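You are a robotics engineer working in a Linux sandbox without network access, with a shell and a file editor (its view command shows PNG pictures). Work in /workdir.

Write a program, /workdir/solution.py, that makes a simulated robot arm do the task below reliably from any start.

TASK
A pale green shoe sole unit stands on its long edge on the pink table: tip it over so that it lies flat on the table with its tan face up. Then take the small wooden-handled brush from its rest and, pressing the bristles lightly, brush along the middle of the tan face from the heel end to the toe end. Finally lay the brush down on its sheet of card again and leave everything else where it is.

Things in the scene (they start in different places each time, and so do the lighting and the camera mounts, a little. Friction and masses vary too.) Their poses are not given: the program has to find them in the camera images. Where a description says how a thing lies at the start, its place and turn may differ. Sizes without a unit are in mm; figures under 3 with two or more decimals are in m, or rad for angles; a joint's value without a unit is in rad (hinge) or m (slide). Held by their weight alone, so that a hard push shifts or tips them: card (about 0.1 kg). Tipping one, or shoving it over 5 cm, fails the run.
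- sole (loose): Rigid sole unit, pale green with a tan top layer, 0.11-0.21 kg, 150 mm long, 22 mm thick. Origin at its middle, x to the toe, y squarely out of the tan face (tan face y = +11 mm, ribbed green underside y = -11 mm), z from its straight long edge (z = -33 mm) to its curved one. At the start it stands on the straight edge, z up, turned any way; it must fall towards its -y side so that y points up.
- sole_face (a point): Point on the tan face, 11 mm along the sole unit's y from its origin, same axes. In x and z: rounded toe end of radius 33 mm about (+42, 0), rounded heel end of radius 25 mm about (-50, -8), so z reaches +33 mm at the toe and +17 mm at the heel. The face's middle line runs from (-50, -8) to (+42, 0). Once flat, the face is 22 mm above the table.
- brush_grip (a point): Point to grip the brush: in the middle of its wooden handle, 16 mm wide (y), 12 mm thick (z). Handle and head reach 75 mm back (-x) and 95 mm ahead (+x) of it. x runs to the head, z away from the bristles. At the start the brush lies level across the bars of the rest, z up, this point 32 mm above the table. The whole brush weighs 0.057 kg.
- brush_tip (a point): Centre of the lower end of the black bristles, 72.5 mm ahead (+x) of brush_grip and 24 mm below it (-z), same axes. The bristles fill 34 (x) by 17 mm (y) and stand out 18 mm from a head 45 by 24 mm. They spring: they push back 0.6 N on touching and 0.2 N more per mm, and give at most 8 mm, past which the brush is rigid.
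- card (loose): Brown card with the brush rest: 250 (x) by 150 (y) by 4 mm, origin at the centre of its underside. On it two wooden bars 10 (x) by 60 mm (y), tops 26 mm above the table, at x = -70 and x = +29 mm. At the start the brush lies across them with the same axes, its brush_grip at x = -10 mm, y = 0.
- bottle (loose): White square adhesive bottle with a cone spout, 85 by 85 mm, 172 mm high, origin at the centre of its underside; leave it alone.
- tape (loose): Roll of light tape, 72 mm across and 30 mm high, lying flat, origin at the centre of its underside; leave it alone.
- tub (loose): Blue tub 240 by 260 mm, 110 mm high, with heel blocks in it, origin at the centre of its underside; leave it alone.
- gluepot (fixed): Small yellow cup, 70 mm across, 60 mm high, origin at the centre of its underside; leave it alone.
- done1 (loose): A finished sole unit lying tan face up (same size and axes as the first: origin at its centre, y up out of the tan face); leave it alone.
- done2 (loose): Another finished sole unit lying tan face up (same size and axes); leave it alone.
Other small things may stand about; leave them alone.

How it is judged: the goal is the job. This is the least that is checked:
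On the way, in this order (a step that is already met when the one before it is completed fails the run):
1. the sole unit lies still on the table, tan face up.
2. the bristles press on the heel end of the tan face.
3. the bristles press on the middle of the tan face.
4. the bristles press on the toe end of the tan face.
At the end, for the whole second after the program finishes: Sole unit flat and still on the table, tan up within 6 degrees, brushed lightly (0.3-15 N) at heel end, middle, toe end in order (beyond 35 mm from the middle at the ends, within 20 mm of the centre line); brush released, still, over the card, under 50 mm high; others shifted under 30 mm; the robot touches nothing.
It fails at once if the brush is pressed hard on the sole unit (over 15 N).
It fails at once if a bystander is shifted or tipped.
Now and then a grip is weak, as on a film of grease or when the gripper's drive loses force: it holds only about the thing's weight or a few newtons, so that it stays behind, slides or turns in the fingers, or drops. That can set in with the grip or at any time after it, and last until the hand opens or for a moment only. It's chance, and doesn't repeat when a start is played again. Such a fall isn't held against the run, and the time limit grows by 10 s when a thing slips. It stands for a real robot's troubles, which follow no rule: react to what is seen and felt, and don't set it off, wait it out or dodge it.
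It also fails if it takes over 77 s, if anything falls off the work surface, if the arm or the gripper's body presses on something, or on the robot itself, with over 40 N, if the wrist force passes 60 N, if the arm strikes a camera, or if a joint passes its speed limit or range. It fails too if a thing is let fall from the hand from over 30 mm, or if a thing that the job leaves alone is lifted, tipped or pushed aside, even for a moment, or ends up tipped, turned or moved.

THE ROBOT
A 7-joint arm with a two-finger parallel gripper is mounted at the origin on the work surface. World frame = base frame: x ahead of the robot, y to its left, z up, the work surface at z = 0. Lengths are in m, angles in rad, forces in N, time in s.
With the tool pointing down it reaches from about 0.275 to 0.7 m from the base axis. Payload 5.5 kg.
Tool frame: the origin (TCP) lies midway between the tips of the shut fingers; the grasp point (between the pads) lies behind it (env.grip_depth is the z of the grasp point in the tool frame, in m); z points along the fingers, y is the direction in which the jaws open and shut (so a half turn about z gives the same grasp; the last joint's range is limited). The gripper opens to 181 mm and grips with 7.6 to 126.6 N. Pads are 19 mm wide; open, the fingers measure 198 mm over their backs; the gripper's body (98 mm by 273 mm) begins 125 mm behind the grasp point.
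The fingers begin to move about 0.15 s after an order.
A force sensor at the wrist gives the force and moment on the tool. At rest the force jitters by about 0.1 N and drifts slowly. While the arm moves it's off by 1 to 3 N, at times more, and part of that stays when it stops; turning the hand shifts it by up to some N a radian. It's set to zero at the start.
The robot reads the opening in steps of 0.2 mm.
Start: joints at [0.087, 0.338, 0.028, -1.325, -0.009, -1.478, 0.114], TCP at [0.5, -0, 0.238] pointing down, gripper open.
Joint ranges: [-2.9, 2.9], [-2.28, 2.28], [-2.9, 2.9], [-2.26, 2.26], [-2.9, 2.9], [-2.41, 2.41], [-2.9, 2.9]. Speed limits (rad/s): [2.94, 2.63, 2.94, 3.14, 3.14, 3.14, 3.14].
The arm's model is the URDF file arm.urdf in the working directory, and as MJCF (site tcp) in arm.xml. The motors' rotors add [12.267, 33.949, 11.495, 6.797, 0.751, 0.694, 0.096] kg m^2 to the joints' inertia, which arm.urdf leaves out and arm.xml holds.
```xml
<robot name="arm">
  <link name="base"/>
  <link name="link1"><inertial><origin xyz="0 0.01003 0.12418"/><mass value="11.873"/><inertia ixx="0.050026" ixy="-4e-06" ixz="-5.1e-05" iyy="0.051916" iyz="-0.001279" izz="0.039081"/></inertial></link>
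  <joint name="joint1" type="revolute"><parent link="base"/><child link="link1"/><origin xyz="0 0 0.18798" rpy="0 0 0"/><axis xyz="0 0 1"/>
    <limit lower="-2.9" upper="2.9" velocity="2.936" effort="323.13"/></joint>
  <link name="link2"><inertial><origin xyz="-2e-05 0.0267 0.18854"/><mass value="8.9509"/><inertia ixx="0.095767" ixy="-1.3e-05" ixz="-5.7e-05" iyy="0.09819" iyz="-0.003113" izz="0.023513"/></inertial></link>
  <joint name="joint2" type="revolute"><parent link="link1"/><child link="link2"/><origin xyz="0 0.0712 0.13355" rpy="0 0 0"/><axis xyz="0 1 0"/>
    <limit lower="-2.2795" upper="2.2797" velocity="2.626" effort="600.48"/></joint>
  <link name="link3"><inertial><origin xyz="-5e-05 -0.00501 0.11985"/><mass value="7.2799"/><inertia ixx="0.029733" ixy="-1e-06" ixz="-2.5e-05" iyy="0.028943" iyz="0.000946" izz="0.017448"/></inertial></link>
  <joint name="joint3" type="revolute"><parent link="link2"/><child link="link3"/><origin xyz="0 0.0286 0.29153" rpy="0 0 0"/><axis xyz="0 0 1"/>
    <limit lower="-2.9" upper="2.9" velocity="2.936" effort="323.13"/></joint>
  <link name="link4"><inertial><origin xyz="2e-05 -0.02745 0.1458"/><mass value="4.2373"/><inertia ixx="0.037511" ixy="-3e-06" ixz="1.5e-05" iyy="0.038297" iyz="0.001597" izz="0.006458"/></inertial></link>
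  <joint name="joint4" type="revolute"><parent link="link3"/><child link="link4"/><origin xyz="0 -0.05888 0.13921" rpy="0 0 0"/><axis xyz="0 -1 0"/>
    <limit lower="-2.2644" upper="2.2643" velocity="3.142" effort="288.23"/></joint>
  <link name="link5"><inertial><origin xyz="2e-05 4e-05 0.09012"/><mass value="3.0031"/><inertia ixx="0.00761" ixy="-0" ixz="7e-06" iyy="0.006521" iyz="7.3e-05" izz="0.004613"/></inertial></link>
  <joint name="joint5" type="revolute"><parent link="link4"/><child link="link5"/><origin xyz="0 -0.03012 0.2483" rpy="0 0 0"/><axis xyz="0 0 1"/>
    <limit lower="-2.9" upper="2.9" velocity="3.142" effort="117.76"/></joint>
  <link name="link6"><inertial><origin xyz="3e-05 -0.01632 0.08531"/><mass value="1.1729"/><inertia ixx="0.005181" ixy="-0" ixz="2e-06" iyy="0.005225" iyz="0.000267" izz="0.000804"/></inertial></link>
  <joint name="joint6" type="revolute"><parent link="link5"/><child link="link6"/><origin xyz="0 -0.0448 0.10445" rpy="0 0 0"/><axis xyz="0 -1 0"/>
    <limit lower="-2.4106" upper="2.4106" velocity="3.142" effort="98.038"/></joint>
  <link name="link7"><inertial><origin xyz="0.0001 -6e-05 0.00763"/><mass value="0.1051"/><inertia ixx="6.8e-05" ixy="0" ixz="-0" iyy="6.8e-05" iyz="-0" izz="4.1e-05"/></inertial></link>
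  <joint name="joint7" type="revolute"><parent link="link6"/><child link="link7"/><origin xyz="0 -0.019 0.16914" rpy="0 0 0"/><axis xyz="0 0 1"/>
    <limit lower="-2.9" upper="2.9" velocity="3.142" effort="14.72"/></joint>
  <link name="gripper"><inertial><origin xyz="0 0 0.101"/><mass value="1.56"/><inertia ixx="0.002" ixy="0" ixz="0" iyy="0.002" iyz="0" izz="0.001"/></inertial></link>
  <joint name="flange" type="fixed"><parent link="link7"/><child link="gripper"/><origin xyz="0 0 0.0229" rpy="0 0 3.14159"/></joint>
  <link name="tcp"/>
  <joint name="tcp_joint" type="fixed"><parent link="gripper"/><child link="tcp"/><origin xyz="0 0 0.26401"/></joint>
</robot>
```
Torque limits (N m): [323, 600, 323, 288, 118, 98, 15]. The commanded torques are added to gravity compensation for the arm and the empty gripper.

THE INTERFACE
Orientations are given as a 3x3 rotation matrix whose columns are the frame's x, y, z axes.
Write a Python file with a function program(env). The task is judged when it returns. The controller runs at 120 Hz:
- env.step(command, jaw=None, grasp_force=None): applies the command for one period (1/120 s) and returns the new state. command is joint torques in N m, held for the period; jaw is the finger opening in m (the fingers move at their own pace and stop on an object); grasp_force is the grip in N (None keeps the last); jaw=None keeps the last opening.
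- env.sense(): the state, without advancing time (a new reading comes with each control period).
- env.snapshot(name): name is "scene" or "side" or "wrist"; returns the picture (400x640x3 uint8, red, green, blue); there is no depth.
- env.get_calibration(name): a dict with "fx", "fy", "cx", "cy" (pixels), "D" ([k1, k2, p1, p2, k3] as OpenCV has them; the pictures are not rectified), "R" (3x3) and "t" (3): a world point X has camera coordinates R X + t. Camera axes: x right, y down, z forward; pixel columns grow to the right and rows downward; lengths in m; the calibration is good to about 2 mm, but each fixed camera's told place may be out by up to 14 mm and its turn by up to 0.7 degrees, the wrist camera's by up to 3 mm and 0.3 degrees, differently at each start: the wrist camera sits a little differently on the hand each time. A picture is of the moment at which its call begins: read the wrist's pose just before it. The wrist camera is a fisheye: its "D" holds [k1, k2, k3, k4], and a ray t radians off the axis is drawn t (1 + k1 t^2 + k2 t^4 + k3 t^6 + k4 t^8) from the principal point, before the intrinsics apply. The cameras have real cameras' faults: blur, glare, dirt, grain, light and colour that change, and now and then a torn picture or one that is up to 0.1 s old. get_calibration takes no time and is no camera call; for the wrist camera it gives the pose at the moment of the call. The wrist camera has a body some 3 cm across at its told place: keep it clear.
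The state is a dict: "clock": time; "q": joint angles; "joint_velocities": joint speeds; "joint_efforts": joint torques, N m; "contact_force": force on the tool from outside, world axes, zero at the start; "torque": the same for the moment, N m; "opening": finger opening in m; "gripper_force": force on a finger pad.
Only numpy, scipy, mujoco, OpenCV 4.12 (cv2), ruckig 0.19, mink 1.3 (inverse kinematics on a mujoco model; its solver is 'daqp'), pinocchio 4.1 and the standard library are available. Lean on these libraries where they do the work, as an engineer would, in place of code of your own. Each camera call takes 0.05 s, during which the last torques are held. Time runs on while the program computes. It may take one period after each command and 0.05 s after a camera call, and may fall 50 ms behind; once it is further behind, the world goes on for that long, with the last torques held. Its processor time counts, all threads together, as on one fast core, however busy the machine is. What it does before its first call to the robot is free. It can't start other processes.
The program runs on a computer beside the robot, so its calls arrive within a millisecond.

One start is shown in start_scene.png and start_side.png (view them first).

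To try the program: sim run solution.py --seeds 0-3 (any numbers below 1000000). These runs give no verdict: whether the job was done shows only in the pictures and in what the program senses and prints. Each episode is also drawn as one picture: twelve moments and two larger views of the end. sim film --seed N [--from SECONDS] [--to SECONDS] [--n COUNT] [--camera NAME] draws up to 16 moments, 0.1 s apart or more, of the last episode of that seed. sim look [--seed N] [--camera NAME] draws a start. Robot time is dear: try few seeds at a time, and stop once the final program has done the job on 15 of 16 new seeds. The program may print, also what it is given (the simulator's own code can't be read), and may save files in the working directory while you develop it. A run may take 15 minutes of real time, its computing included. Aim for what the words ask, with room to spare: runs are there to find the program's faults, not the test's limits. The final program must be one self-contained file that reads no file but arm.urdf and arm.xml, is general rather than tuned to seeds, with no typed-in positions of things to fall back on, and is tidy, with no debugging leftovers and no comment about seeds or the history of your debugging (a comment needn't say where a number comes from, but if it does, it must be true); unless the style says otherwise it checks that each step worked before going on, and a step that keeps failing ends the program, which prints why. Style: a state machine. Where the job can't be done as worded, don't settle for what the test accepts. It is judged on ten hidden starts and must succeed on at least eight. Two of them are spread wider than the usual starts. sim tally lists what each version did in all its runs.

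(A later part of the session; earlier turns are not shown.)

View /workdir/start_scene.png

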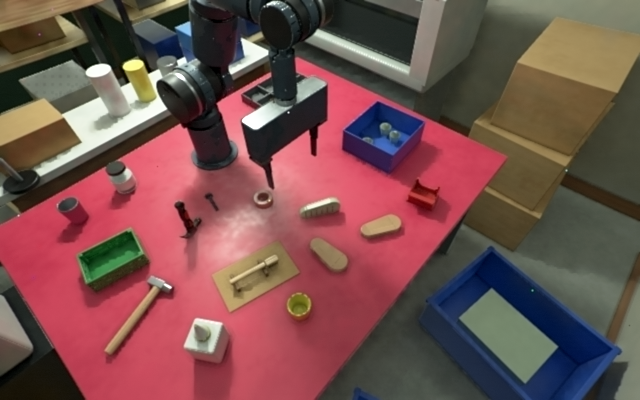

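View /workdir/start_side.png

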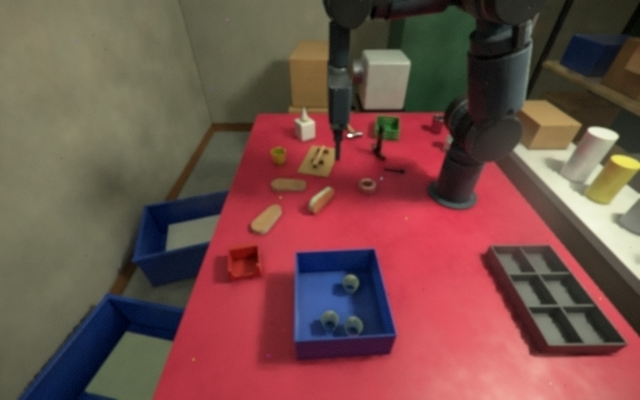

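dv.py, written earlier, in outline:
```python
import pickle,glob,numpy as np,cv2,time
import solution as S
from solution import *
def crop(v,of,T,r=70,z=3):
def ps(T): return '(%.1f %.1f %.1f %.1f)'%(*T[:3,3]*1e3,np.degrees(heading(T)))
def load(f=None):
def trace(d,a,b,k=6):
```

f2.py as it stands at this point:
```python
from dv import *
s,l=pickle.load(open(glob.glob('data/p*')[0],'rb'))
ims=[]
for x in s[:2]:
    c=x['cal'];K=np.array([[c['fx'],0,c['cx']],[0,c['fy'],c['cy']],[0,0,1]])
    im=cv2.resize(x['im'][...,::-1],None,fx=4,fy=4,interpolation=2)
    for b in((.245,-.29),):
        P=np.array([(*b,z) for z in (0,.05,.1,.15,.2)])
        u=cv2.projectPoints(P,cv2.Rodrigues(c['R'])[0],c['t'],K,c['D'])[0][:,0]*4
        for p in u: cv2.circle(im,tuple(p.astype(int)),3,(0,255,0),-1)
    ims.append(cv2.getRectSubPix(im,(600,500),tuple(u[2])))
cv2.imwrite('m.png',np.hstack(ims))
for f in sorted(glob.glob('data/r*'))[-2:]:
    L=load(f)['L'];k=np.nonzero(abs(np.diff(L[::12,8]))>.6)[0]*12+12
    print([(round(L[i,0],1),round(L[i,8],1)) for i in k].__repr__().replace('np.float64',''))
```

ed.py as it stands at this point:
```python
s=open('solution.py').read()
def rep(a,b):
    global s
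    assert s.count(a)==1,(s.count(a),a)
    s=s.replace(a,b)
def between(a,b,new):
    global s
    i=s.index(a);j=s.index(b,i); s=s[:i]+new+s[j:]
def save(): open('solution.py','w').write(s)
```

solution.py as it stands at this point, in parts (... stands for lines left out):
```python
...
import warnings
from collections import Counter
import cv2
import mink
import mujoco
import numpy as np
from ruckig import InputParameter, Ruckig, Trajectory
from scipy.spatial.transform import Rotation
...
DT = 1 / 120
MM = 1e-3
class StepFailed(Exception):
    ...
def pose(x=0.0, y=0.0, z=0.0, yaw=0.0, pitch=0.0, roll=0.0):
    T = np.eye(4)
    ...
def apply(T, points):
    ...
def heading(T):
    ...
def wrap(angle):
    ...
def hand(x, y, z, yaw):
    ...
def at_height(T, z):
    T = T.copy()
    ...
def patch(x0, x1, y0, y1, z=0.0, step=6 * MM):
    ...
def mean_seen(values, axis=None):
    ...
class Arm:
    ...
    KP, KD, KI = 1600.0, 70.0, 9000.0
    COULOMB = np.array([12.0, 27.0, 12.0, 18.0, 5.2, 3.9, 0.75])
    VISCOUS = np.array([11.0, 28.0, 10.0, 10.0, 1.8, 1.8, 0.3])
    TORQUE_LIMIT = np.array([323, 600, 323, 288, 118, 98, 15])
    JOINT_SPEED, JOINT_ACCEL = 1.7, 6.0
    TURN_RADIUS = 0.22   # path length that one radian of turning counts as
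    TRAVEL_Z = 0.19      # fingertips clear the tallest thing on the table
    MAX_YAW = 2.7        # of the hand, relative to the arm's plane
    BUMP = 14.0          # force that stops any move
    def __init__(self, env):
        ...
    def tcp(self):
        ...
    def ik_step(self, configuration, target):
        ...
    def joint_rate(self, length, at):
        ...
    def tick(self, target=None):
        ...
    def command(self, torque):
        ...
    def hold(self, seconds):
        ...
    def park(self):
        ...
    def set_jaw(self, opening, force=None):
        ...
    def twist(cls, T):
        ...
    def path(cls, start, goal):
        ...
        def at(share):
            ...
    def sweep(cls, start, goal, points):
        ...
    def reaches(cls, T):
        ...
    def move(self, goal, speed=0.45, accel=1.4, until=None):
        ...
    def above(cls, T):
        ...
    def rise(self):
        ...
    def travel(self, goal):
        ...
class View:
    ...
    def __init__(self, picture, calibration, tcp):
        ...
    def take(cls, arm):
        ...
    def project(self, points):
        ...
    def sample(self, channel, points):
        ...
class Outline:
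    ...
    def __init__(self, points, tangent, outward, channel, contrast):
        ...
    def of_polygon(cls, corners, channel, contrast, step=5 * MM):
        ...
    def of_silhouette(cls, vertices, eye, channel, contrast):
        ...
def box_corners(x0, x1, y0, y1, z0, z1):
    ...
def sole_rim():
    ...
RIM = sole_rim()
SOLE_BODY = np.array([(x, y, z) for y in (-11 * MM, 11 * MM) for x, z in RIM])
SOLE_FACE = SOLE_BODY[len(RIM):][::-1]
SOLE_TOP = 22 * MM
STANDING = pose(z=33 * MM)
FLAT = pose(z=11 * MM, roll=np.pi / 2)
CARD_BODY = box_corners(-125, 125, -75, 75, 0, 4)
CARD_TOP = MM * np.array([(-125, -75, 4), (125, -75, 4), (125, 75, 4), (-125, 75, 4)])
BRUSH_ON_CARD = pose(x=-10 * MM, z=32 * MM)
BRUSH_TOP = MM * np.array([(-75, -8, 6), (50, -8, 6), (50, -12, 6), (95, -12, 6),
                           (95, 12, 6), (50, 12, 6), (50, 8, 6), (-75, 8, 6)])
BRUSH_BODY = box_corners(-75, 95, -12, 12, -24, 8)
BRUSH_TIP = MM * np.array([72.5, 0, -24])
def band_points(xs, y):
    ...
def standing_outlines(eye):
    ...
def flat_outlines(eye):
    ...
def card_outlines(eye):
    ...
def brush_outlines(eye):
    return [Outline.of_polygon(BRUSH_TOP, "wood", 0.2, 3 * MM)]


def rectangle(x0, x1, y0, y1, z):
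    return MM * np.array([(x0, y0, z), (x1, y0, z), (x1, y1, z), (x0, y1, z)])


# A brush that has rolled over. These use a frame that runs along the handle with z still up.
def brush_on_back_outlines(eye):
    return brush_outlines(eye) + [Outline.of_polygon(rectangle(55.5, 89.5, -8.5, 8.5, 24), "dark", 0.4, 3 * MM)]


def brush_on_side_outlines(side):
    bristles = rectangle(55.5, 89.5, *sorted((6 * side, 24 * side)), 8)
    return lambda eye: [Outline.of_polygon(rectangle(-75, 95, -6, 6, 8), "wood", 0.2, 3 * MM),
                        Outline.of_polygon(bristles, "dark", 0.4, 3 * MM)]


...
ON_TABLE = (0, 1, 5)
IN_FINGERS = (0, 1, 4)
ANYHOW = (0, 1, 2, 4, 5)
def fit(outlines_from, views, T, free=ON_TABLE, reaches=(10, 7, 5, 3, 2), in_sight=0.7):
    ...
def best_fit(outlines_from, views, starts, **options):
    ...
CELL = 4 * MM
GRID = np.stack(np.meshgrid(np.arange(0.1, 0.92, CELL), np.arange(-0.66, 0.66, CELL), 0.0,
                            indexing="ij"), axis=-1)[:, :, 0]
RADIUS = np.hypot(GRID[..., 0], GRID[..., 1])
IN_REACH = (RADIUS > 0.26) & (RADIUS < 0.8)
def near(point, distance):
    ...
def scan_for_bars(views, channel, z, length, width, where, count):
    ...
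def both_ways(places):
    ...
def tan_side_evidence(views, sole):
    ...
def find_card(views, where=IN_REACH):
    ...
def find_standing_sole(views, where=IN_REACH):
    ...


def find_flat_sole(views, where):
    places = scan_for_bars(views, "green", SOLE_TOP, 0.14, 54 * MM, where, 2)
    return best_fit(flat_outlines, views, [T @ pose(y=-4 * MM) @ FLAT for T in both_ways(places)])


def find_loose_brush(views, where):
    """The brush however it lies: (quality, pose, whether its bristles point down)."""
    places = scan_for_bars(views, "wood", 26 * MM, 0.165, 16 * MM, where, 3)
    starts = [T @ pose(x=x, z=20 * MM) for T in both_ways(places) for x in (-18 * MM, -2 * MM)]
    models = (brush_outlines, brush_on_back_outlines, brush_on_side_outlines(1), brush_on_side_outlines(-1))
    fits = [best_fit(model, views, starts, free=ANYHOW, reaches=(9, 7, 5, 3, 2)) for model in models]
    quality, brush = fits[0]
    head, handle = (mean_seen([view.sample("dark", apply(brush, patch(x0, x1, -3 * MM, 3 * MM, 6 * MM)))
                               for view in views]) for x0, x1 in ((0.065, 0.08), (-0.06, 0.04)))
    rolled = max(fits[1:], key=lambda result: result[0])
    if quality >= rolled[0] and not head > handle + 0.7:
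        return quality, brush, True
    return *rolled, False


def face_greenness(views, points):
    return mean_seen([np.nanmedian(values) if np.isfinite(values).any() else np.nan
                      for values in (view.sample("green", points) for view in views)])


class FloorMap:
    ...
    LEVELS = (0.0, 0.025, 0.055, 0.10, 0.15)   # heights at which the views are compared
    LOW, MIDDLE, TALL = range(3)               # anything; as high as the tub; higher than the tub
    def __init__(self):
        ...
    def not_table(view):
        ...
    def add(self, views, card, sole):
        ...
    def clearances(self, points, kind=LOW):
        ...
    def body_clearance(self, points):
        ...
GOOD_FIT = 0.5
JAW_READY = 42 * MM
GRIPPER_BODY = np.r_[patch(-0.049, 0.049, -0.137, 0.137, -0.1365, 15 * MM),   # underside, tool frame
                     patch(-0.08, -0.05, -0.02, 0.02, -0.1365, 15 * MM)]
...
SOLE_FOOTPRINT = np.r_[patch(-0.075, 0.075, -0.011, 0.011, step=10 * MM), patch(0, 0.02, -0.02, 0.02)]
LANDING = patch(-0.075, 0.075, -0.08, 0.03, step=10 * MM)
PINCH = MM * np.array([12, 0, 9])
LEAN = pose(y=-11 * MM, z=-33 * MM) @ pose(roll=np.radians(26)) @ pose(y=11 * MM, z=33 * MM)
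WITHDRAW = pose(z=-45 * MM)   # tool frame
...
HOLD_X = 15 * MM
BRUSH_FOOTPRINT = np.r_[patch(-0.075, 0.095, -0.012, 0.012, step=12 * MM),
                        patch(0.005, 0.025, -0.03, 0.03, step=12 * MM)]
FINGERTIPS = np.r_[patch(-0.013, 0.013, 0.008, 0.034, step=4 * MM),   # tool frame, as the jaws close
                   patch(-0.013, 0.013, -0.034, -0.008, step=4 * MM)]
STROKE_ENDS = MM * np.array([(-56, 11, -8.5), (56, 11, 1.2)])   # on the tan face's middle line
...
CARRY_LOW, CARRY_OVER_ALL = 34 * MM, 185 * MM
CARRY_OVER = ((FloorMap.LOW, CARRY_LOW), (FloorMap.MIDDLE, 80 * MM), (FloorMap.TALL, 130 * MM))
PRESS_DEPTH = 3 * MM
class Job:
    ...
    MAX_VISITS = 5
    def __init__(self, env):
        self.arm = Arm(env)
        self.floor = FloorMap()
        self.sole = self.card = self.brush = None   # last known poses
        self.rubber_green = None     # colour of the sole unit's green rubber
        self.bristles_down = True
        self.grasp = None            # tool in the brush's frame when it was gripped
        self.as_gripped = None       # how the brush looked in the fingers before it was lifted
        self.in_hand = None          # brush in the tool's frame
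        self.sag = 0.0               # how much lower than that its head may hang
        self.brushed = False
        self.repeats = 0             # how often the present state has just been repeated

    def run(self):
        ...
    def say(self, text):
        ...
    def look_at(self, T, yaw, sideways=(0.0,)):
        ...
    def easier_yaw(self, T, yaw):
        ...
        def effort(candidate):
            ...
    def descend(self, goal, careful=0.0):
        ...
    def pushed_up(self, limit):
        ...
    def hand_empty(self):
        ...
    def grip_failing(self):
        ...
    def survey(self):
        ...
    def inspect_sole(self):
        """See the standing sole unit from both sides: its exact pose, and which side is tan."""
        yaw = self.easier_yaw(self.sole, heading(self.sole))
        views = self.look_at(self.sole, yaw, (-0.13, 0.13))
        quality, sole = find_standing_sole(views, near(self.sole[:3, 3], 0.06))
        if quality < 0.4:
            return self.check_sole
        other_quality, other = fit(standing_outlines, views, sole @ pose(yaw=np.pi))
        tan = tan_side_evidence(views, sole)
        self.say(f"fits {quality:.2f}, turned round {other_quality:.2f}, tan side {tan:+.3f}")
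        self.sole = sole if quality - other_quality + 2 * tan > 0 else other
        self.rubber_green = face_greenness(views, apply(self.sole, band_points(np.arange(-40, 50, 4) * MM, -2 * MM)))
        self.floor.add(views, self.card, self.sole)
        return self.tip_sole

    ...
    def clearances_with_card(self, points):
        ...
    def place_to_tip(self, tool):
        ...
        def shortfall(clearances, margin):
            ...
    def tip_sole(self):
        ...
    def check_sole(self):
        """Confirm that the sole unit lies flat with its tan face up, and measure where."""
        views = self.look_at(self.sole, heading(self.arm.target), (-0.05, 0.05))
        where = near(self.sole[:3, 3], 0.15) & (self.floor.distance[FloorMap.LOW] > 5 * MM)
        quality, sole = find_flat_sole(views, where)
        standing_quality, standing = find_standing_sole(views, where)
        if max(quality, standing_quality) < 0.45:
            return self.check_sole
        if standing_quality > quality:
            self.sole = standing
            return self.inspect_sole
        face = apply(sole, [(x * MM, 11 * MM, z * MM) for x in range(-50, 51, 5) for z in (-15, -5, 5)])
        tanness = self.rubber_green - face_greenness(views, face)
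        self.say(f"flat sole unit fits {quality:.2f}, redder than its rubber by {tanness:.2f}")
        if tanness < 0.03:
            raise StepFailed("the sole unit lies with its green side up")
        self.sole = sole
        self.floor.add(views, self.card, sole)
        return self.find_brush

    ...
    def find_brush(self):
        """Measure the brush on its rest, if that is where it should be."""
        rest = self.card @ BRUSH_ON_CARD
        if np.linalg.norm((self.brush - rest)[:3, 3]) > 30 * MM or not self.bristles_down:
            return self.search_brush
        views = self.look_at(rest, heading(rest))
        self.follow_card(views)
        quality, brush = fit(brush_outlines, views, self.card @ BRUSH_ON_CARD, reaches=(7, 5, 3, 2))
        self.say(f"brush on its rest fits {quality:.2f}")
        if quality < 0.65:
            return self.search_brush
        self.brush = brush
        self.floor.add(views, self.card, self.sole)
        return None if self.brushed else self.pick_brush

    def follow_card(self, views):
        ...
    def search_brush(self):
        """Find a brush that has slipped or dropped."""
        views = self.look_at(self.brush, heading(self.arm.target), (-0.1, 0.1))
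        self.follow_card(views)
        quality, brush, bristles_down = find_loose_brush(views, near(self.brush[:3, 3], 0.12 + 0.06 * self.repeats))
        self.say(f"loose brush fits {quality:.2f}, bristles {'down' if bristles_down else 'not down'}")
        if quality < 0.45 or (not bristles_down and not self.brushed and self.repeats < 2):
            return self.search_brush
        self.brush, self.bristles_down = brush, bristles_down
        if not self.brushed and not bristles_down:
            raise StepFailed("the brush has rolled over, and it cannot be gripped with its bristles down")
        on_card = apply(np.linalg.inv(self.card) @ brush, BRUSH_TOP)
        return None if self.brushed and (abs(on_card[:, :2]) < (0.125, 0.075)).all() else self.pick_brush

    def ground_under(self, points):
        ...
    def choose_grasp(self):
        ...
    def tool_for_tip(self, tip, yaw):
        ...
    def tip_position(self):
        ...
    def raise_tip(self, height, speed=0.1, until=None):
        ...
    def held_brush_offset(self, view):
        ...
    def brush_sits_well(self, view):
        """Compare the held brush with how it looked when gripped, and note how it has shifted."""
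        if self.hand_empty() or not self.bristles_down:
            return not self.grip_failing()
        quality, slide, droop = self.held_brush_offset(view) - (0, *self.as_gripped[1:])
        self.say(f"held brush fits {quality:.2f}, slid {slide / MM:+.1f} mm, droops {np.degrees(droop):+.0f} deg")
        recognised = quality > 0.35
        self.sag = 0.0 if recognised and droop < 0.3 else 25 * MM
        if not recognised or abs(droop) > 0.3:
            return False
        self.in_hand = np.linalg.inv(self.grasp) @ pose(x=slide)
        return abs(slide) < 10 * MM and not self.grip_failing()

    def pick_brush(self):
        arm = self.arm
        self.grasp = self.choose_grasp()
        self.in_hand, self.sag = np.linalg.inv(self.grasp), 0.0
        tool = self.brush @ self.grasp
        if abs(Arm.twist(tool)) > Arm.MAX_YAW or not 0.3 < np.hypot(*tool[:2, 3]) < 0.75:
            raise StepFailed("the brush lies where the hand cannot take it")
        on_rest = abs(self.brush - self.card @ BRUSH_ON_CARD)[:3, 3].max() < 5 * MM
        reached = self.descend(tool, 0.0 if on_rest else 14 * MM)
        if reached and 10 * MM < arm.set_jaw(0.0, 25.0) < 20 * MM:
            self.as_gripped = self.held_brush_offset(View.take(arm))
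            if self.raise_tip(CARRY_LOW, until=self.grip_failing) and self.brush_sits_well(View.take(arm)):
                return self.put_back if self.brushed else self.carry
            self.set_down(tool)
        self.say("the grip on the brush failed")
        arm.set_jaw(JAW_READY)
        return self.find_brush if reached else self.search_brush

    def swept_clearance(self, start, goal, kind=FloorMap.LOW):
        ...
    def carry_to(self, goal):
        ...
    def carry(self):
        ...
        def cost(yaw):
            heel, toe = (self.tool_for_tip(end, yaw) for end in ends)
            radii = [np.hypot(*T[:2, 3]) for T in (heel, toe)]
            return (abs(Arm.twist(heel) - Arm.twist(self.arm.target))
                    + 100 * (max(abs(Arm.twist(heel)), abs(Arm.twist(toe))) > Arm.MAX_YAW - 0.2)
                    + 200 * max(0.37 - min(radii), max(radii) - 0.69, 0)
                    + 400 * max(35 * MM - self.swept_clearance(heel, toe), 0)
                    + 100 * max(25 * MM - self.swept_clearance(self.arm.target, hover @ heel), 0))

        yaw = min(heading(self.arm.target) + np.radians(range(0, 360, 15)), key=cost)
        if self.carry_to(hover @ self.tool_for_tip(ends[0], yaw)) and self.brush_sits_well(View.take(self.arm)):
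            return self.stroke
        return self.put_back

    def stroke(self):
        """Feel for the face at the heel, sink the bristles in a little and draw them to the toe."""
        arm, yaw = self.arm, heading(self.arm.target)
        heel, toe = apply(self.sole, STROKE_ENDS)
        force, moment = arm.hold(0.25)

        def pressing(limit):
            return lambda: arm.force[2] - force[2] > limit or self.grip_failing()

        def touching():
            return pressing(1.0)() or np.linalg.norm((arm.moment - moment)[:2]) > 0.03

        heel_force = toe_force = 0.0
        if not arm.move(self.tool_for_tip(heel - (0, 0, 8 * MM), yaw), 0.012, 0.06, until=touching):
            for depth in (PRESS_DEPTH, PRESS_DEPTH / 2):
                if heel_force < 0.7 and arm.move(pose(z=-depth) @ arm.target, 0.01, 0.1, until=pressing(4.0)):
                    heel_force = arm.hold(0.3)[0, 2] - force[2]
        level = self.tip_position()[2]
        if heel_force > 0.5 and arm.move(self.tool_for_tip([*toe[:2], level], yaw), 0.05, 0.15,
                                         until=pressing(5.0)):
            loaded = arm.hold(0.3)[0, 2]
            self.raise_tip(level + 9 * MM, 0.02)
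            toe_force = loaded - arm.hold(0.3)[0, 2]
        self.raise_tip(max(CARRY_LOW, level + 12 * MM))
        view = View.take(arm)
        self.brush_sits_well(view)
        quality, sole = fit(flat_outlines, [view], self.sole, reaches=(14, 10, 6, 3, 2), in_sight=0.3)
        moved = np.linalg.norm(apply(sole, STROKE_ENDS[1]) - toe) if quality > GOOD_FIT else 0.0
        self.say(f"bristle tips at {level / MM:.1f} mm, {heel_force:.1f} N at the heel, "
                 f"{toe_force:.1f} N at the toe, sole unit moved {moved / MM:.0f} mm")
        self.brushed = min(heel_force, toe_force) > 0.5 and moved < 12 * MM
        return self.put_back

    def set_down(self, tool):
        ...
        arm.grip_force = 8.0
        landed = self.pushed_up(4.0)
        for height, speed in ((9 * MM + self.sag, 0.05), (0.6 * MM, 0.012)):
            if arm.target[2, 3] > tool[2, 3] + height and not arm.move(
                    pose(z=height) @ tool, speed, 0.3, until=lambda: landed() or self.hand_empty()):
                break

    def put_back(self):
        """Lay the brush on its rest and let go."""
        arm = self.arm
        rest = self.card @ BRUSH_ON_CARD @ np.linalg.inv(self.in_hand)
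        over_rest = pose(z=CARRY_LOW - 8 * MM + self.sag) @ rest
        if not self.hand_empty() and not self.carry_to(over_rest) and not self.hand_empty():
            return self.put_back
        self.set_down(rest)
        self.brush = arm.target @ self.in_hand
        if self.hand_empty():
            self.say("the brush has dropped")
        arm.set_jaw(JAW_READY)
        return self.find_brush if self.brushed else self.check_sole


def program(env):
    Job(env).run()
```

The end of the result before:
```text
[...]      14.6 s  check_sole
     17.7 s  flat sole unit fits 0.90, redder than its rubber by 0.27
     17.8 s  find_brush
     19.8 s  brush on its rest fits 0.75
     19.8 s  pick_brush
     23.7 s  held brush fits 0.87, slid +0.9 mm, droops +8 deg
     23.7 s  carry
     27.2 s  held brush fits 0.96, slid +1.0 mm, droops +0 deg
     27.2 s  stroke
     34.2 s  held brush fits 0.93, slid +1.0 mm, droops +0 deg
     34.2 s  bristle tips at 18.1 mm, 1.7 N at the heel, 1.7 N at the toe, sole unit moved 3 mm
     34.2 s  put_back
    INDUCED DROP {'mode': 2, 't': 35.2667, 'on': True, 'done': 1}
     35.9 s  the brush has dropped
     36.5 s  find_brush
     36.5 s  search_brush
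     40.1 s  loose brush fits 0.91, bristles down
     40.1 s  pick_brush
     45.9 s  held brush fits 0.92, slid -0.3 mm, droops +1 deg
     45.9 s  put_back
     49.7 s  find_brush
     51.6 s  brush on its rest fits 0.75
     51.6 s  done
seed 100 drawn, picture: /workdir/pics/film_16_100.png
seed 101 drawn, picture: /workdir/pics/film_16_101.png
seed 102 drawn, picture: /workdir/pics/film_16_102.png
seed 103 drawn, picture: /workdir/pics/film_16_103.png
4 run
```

```bash
cd /workdir; cat > f2.py <<'E'
from dv import *
a=load('data/r22186057_3019.pkl');b=load('data/r22186060_3961.pkl')
r1=[crop(v,brush_outlines,a['S'][-1][4],80,2) for v in a['V'] if v.t>28.7][:5]
g=np.linalg.inv(pose(x=HOLD_X,z=-.0115,roll=np.pi))
V=b['V'];print([(round(v.t,1),v.n) for v in V])
r2=[crop(v,lambda e:[],v.tcp@g@pose(x=.04),80,2) for v in V if 22<v.t<24 or 35<v.t<40 or 55<v.t<57.5][:5]
br=[s[4] for s in b['S'] if s[0]>51][1];print(ps(br),br)
r3=[crop(v,brush_outlines,br,80,2) for v in V if 47<v.t<58][:5]
cv2.imwrite('m.png',np.vstack([np.hstack(r) for r in(r1,r2,r3)]))
E
python3 f2.py
```

View /workdir/m.png

```text
[(1.3, 'survey'), (2.6, 'survey'), (3.9, 'survey'), (6.8, 'inspect_sole'), (8.1, 'inspect_sole'), (16.4, 'check_sole'), (17.5, 'check_sole'), (19.5, 'find_brush'), (22.5, 'pick_brush'), (23.4, 'pick_brush'), (28.3, 'find_brush'), (31.3, 'pick_brush'), (32.2, 'pick_brush'), (35.3, 'carry'), (39.7, 'stroke'), (45.4, 'check_sole'), (46.4, 'check_sole'), (48.4, 'find_brush'), (49.4, 'search_brush'), (50.6, 'search_brush'), (55.9, 'pick_brush'), (57.0, 'pick_brush'), (60.1, 'carry'), (67.8, 'stroke'), (74.3, 'find_brush')]
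(475.8 -155.6 23.8 93.5) [[-0.059 -0.998  0.006  0.476]
 [ 0.973 -0.059 -0.221 -0.156]
 [ 0.221 -0.007  0.975  0.024]
 [ 0.     0.     0.     1.   ]]
```

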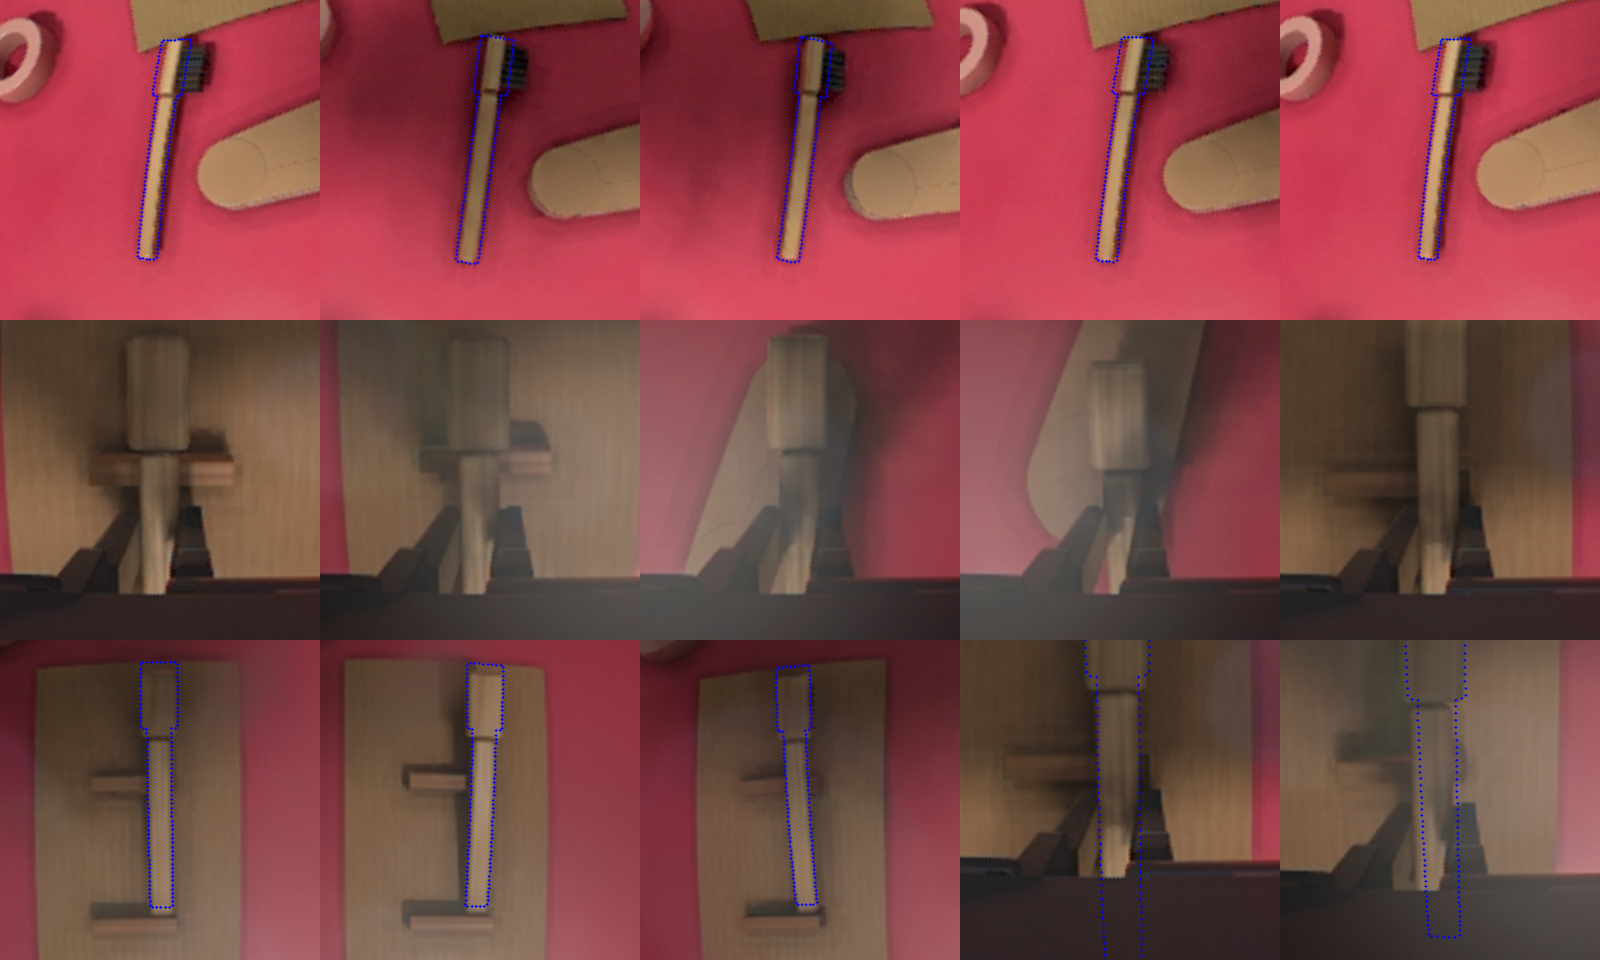

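```bash
cd /workdir; cat > rollsim.py <<'E'
import mujoco,numpy as np
def run(mu,muf,d,zend,x,mb=.004,out=0):
    xml=f'''<mujoco><option timestep="0.001" cone="elliptic" impratio="10" integrator="implicitfast"/><default><geom solref="0.005 1" friction="{mu}"/></default>
<worldbody><geom type="plane" size="1 1 1" pos="0 0 .004"/><geom type="box" size=".005 .03 .011" pos="-.06 .014 .015"/><geom type="box" size=".005 .03 .011" pos=".039 .014 .015"/>
<body pos="0 0 .034" euler="90 0 0"><freejoint/><geom type="box" size=".0625 .008 .006" pos="-.0125 0 0" mass=".032"/><geom type="box" size=".0225 .012 .007" pos=".0725 0 .001" mass="{.025-mb}"/><geom type="box" size=".017 .0085 .009" pos=".0725 0 -.015" mass="{mb}"/></body>
<body pos="{x} {d} .05" gravcomp="1"><joint type="slide" axis="0 1 0" armature="1000"/><joint type="slide" axis="0 0 1" armature="1000"/><geom type="box" size=".0095 .004 .05" pos="0 .004 .05" friction="{muf}"/></body>
</worldbody></mujoco>'''
    m=mujoco.MjModel.from_xml_string(xml);D=mujoco.MjData(m);ph=0
    for k in range(3000):
        if ph==0 and D.qpos[8]<zend-.05: ph=1
        if ph==1 and D.qpos[7]>.015: ph=2
        D.qvel[6:8]=[(out*.02,-.02),(.1,0),(0,.05)][ph];mujoco.mj_step(m,D)
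    R=D.xmat[1].reshape(3,3)
    return '%4d/%3d/%3d'%(np.degrees(np.arctan2(R[2,1],R[2,2])),D.qpos[1]*1e3,np.degrees(np.arctan2(R[1,0],R[0,0])))
for out in (0,.5):
 for x in (.062,.072):
  for zend in (.030,.024):
   for d in (.012,.016,.02): print(out,x,zend,d,[run(mu,muf,d,zend,x,out=out) for mu in (.2,.5,.9) for muf in (.6,1.2)])
E
python3 rollsim.py
```

```text
0 0.062 0.03 0.012 ['   0/ 12/-15', '   0/ 12/-13', '   0/ 23/-21', '   0/ 17/-17', '   0/ 21/-12', '   0/  5/  0']
0 0.062 0.03 0.016 ['   0/ 11/-10', '   0/ 11/ -9', '   0/ 19/-14', '   0/ 16/-11', '   0/ 21/-17', '   0/ 18/-13']
0 0.062 0.03 0.02 ['   0/ 14/ -5', '   0/ 13/ -4', '   0/ 16/ -9', '   0/ 13/ -6', '   0/ 18/ -9', '   0/ 15/ -7']
0 0.062 0.024 0.012 ['   0/ 12/-15', '   0/ 12/-13', '   0/ 20/-21', '   0/ 14/-15', '   0/  0/-10', '   0/  0/  5']
0 0.062 0.024 0.016 ['   0/ 11/-10', '   0/ 11/ -9', '   0/ 17/-15', '   0/ 15/-13', '   0/ 20/-18', '   0/ 17/-14']
0 0.062 0.024 0.02 ['   0/ 13/ -6', '   0/ 12/ -5', '   0/ 16/ -9', '   0/ 13/ -6', '   0/ 17/-10', '   0/ 15/ -8']
0 0.072 0.03 0.012 ['   0/ 19/-19', '   0/ 19/-18', '   8/ 33/-38', '   0/ 20/-17', '   8/ 33/-38', '   0/ 15/ -6']
0 0.072 0.03 0.016 ['   0/ 16/-12', '   0/ 15/-12', '   0/ 22/-16', '   0/ 19/-12', '   0/ 23/-16', '   0/ 20/-13']
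0 0.072 0.03 0.02 ['   0/ 16/ -6', '   0/ 15/ -6', '   0/ 17/-10', '   0/ 16/ -8', '   0/ 20/-10', '   0/ 17/ -8']
0 0.072 0.024 0.012 ['   0/ 19/-19', '   0/ 19/-18', '   8/ 33/-38', '   0/ 19/-17', '   8/ 33/-38', '   0/ -1/  4']
0 0.072 0.024 0.016 ['   0/ 16/-12', '   0/ 15/-12', '   0/ 21/-17', '   0/ 19/-15', '   0/ 22/-18', '   0/ 20/-14']
0 0.072 0.024 0.02 ['   0/ 15/ -7', '   0/ 15/ -7', '   0/ 17/-10', '   0/ 16/ -8', '   0/ 19/-11', '   0/ 20/-12']
0.5 0.062 0.03 0.012 ['   0/ 13/ -6', '   0/ 13/ -5', '   0/ 18/ -8', '   0/ 16/ -6', '   0/ 17/ -7', '   0/ 17/ -6']
0.5 0.062 0.03 0.016 ['   0/ 15/ -1', '   0/ 15/ -1', '   0/ 16/ -3', '   0/ 14/ -2', '   0/ 16/ -3', '   0/ 15/ -2']
0.5 0.062 0.03 0.02 ['  89/ -2/  0', '  89/ -2/  0', '  89/  0/  0', '  89/  0/ -1', '  89/  0/ -1', '  89/  0/ -1']
0.5 0.062 0.024 0.012 ['   0/ 13/ -6', '   0/ 13/ -5', '   0/ 18/ -8', '   0/ 16/ -6', '   0/ 17/ -7', '   0/ 17/ -7']
0.5 0.062 0.024 0.016 ['   0/ 15/ -1', '   0/ 15/ -1', '   0/ 16/ -3', '   0/ 14/ -2', '   0/ 16/ -3', '   0/ 15/ -2']
0.5 0.062 0.024 0.02 ['  89/ -2/  0', '  89/ -2/  0', '  89/  0/  0', '  89/  0/ -1', '  89/  0/ -1', '  89/  0/ -1']
0.5 0.072 0.03 0.012 ['   0/ 15/ -7', '   0/ 15/ -7', '   0/ 18/ -9', '   0/ 17/ -7', '   0/ 18/ -7', '   0/ 17/ -6']
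0.5 0.072 0.03 0.016 ['   0/ 16/ -2', '   0/ 16/ -2', '   0/ 16/ -3', '   0/ 15/ -2', '   0/ 16/ -3', '   0/ 15/ -3']
0.5 0.072 0.03 0.02 ['  89/ -1/ -1', '  89/ -1/ -1', '  89/  0/ -1', '  89/  0/ -1', '  89/  0/ -1', '  89/  0/ -1']
0.5 0.072 0.024 0.012 ['   0/ 15/ -7', '   0/ 15/ -7', '   0/ 18/ -9', '   0/ 17/ -7', '   0/ 18/ -7', '   0/ 18/ -7']
0.5 0.072 0.024 0.016 ['   0/ 16/ -2', '   0/ 16/ -2', '   0/ 16/ -3', '   0/ 15/ -2', '   0/ 16/ -3', '   0/ 15/ -3']
0.5 0.072 0.024 0.02 ['  89/ -1/ -1', '  89/ -1/ -1', '  89/  0/ -1', '  89/  0/ -1', '  89/  0/ -1', '  89/  0/ -1']
```

```bash
cd /workdir; python3 - <<'E'
from ed import *
import ed
between("def find_loose_brush","def face_greenness",'''def find_loose_brush(views, where):
    """The brush however it lies: (quality, pose, which way its bristles point)."""
    places = scan_for_bars(views, "wood", 26 * MM, 0.165, 16 * MM, where, 3)
    starts = [T @ pose(x=x, z=20 * MM) for T in both_ways(places) for x in (-18 * MM, -2 * MM)]
    models = {"down": brush_outlines, "left": brush_on_side_outlines(SIDEWAYS["left"]),
              "right": brush_on_side_outlines(SIDEWAYS["right"])}
    quality, brush, bristles = max(
        ((*best_fit(model, views, starts, free=ANYHOW, reaches=(9, 7, 5, 3, 2)), name)
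         for name, model in models.items()), key=lambda result: result[0])
    head, handle = (mean_seen([view.sample("dark", apply(brush, patch(x0, x1, -3 * MM, 3 * MM, 6 * MM)))
                               for view in views]) for x0, x1 in ((0.065, 0.08), (-0.06, 0.04)))
    return quality, brush, "up" if bristles == "down" and head > handle + 0.8 else bristles


''')
between("# A brush that has rolled over.","    bristles = rectangle",'''SIDEWAYS = {"left": 1, "right": -1}


def brush_on_side_outlines(side):
    """A brush that has rolled over, in a frame that runs along the handle with z still up."""
''')
rep('''        self.bristles_down = True
''','''        self.sole_disturbed = False
        self.bristles = "down"       # which way they point
''')
rep("views = self.look_at(self.sole, heading(self.arm.target), (-0.05, 0.05))","views = self.look_at(self.sole, heading(self.arm.target))")
rep('''        self.sole = sole
        self.floor.add(views, self.card, sole)
        return self.find_brush''','''        self.sole, self.sole_disturbed = sole, False
        self.floor.add(views, self.card, sole)
        return self.find_brush''')
rep("> 30 * MM or not self.bristles_down:",'> 30 * MM or self.bristles != "down":')
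between("        quality, brush, bristles_down = find","        on_card = apply",'''        where = near(self.brush[:3, 3], 0.12 + 0.06 * self.repeats)
        quality, brush, bristles = find_loose_brush(views, where)
        self.say(f"loose brush fits {quality:.2f}, bristles {bristles}")
        if quality < 0.45 or (bristles == "up" and not self.brushed and self.repeats < 2):
            return self.search_brush
        self.brush, self.bristles = brush, bristles
        if bristles == "up" and not self.brushed:
            raise StepFailed("the brush lies on its back, and the hand cannot turn it over")
''')
rep("if self.hand_empty() or not self.bristles_down:",'if self.hand_empty() or self.bristles != "down":')
rep('''        recognised = quality > 0.35
        self.sag = 0.0 if recognised and droop < 0.3 else 25 * MM
        if not recognised or abs(droop) > 0.3:
            return False
        self.in_hand = np.linalg.inv(self.grasp) @ pose(x=slide)
        return abs(slide) < 10 * MM and not self.grip_failing()
''','''        if min(quality, self.as_gripped[0]) < 0.4:   # too faint to measure; the stroke's forces will tell
            return not self.grip_failing()
        self.sag = 25 * MM if droop > 0.3 else 0.0
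        if abs(droop) > 0.3:
            return False
        self.in_hand = np.linalg.inv(self.grasp) @ pose(x=slide)
        return abs(slide) < 10 * MM and not self.grip_failing()
''')
rep('return self.put_back if self.brushed else self.carry','return self.carry if self.bristles == "down" and not self.brushed else self.put_back')
rep("heel - (0, 0, 8 * MM)","heel - (0, 0, 10 * MM)")
between("        heel_force = toe_force = 0.0","        if not arm.move(self.tool_for_tip(heel","        heel_force = middle_force = toe_force = 0.0\n")
between("        if heel_force > 0.5 and","        self.raise_tip(max(",'''        felt = []

        def stroke_failing():
            felt.append(arm.force[2] - force[2])
            return pressing(5.0)()

        if heel_force > 0.5 and arm.move(self.tool_for_tip([*toe[:2], level], yaw), 0.06, 0.15, stroke_failing):
            middle_force = np.mean(np.array_split(felt, 3)[1])
            loaded = arm.hold(0.3)[0, 2]
            self.raise_tip(level + 9 * MM, 0.02)
            toe_force = loaded - arm.hold(0.3)[0, 2]
''')
between('''        self.say(f"bristle tips at''',"        return self.put_back\n\n    def set_down",'''        self.say(f"bristle tips at {level / MM:.1f} mm; heel {heel_force:.1f} N, middle {middle_force:.1f} N, "
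                 f"toe {toe_force:.1f} N; sole unit moved {moved / MM:.0f} mm")
        self.brushed = middle_force > 0.5 and toe_force > 0.7 and moved < 12 * MM
        self.sole_disturbed = moved > 6 * MM or quality < GOOD_FIT
''')
between("    def put_back","def program",'''    def put_back(self):
        """Lay the brush on its rest and let go."""
        arm, side = self.arm, SIDEWAYS.get(self.bristles, 0)
        # On its side it lies higher, and off centre so that it can be rolled into the middle.
        place = self.card @ BRUSH_ON_CARD @ pose(y=-14 * MM * side, z=2 * MM * abs(side))
        tool = place @ np.linalg.inv(self.in_hand)
        if not (self.hand_empty() or self.carry_to(pose(z=CARRY_LOW - 8 * MM + self.sag) @ tool)
                or self.hand_empty()):
            return self.put_back
        self.set_down(tool)
        self.brush, dropped = arm.target @ self.in_hand, self.hand_empty()
        if dropped:
            self.say("the brush has dropped")
        if self.sag or (dropped and np.linalg.norm((self.brush - self.sole)[:2, 3]) < 0.17):
            self.sole_disturbed = True
        if dropped:
            arm.rise()
            arm.jaw = JAW_READY
        else:
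            arm.set_jaw(JAW_READY)
        if self.brushed:
            return self.find_brush
        if side and not dropped:
            return self.right_brush
        return self.check_sole if self.sole_disturbed else self.find_brush

    def right_brush(self):
        """Roll a brush that lies on its side on the rest upright, by pressing its bristles down."""
        arm, side = self.arm, SIDEWAYS[self.bristles]
        frame = pose(*self.brush[:2, 3], yaw=heading(self.brush))

        def finger_at(out, z):
            """Tool pose with one finger's pad this far to the bristles' side of the handle."""
            return frame @ hand(64 * MM, side * (out - JAW_READY / 2), z, 0.0)

        arm.move(at_height(arm.target, 54 * MM), 0.15)
        arm.move(finger_at(13 * MM, 53 * MM), 0.15)
        arm.move(finger_at(24 * MM, 29 * MM), 0.025, 0.3, until=self.pushed_up(3.0))
        arm.move(finger_at(36 * MM, 56 * MM), 0.06, 0.5)
        self.brush, self.bristles = self.card @ BRUSH_ON_CARD, "down"
        return self.check_sole if self.sole_disturbed else self.find_brush


''')
save()
E
cat > f2.py <<'E'
from dv import *
for f in ('data/r22186052_3296.pkl','data/r22186053_3460.pkl','data/r22186057_3019.pkl','data/r22186060_3961.pkl'):
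    d=load(f);V=[v for v in d['V'] if v.n=='search_brush'];b=[s[4] for s in d['S'] if s[1]=='search_brush'][0]
    for i in range(0,len(V),2):
        t=time.process_time();q,T,k=find_loose_brush(V[i:i+2],near(b[:3,3],.12));print(f,round(q,2),ps(T),np.degrees(np.arcsin(T[2,0])).round(1),k,time.process_time()-t)
E
python3 f2.py
```

```text
data/r22186052_3296.pkl 0.94 (549.5 -23.0 13.0 107.3) 6.3 down 1.799687
data/r22186053_3460.pkl 0.91 (569.9 -74.5 12.7 81.4) 8.3 down 1.9187952
data/r22186057_3019.pkl 0.83 (458.9 -155.5 7.7 63.4) 4.2 right 1.6060005540000004
data/r22186057_3019.pkl 0.78 (459.2 -154.9 7.6 63.4) 3.8 right 1.7919904459999998
data/r22186057_3019.pkl 0.82 (459.1 -155.4 8.2 63.4) 4.1 right 1.129599656
data/r22186060_3961.pkl 0.77 (475.8 -155.6 23.8 93.5) 12.8 down 1.538958127999999
```

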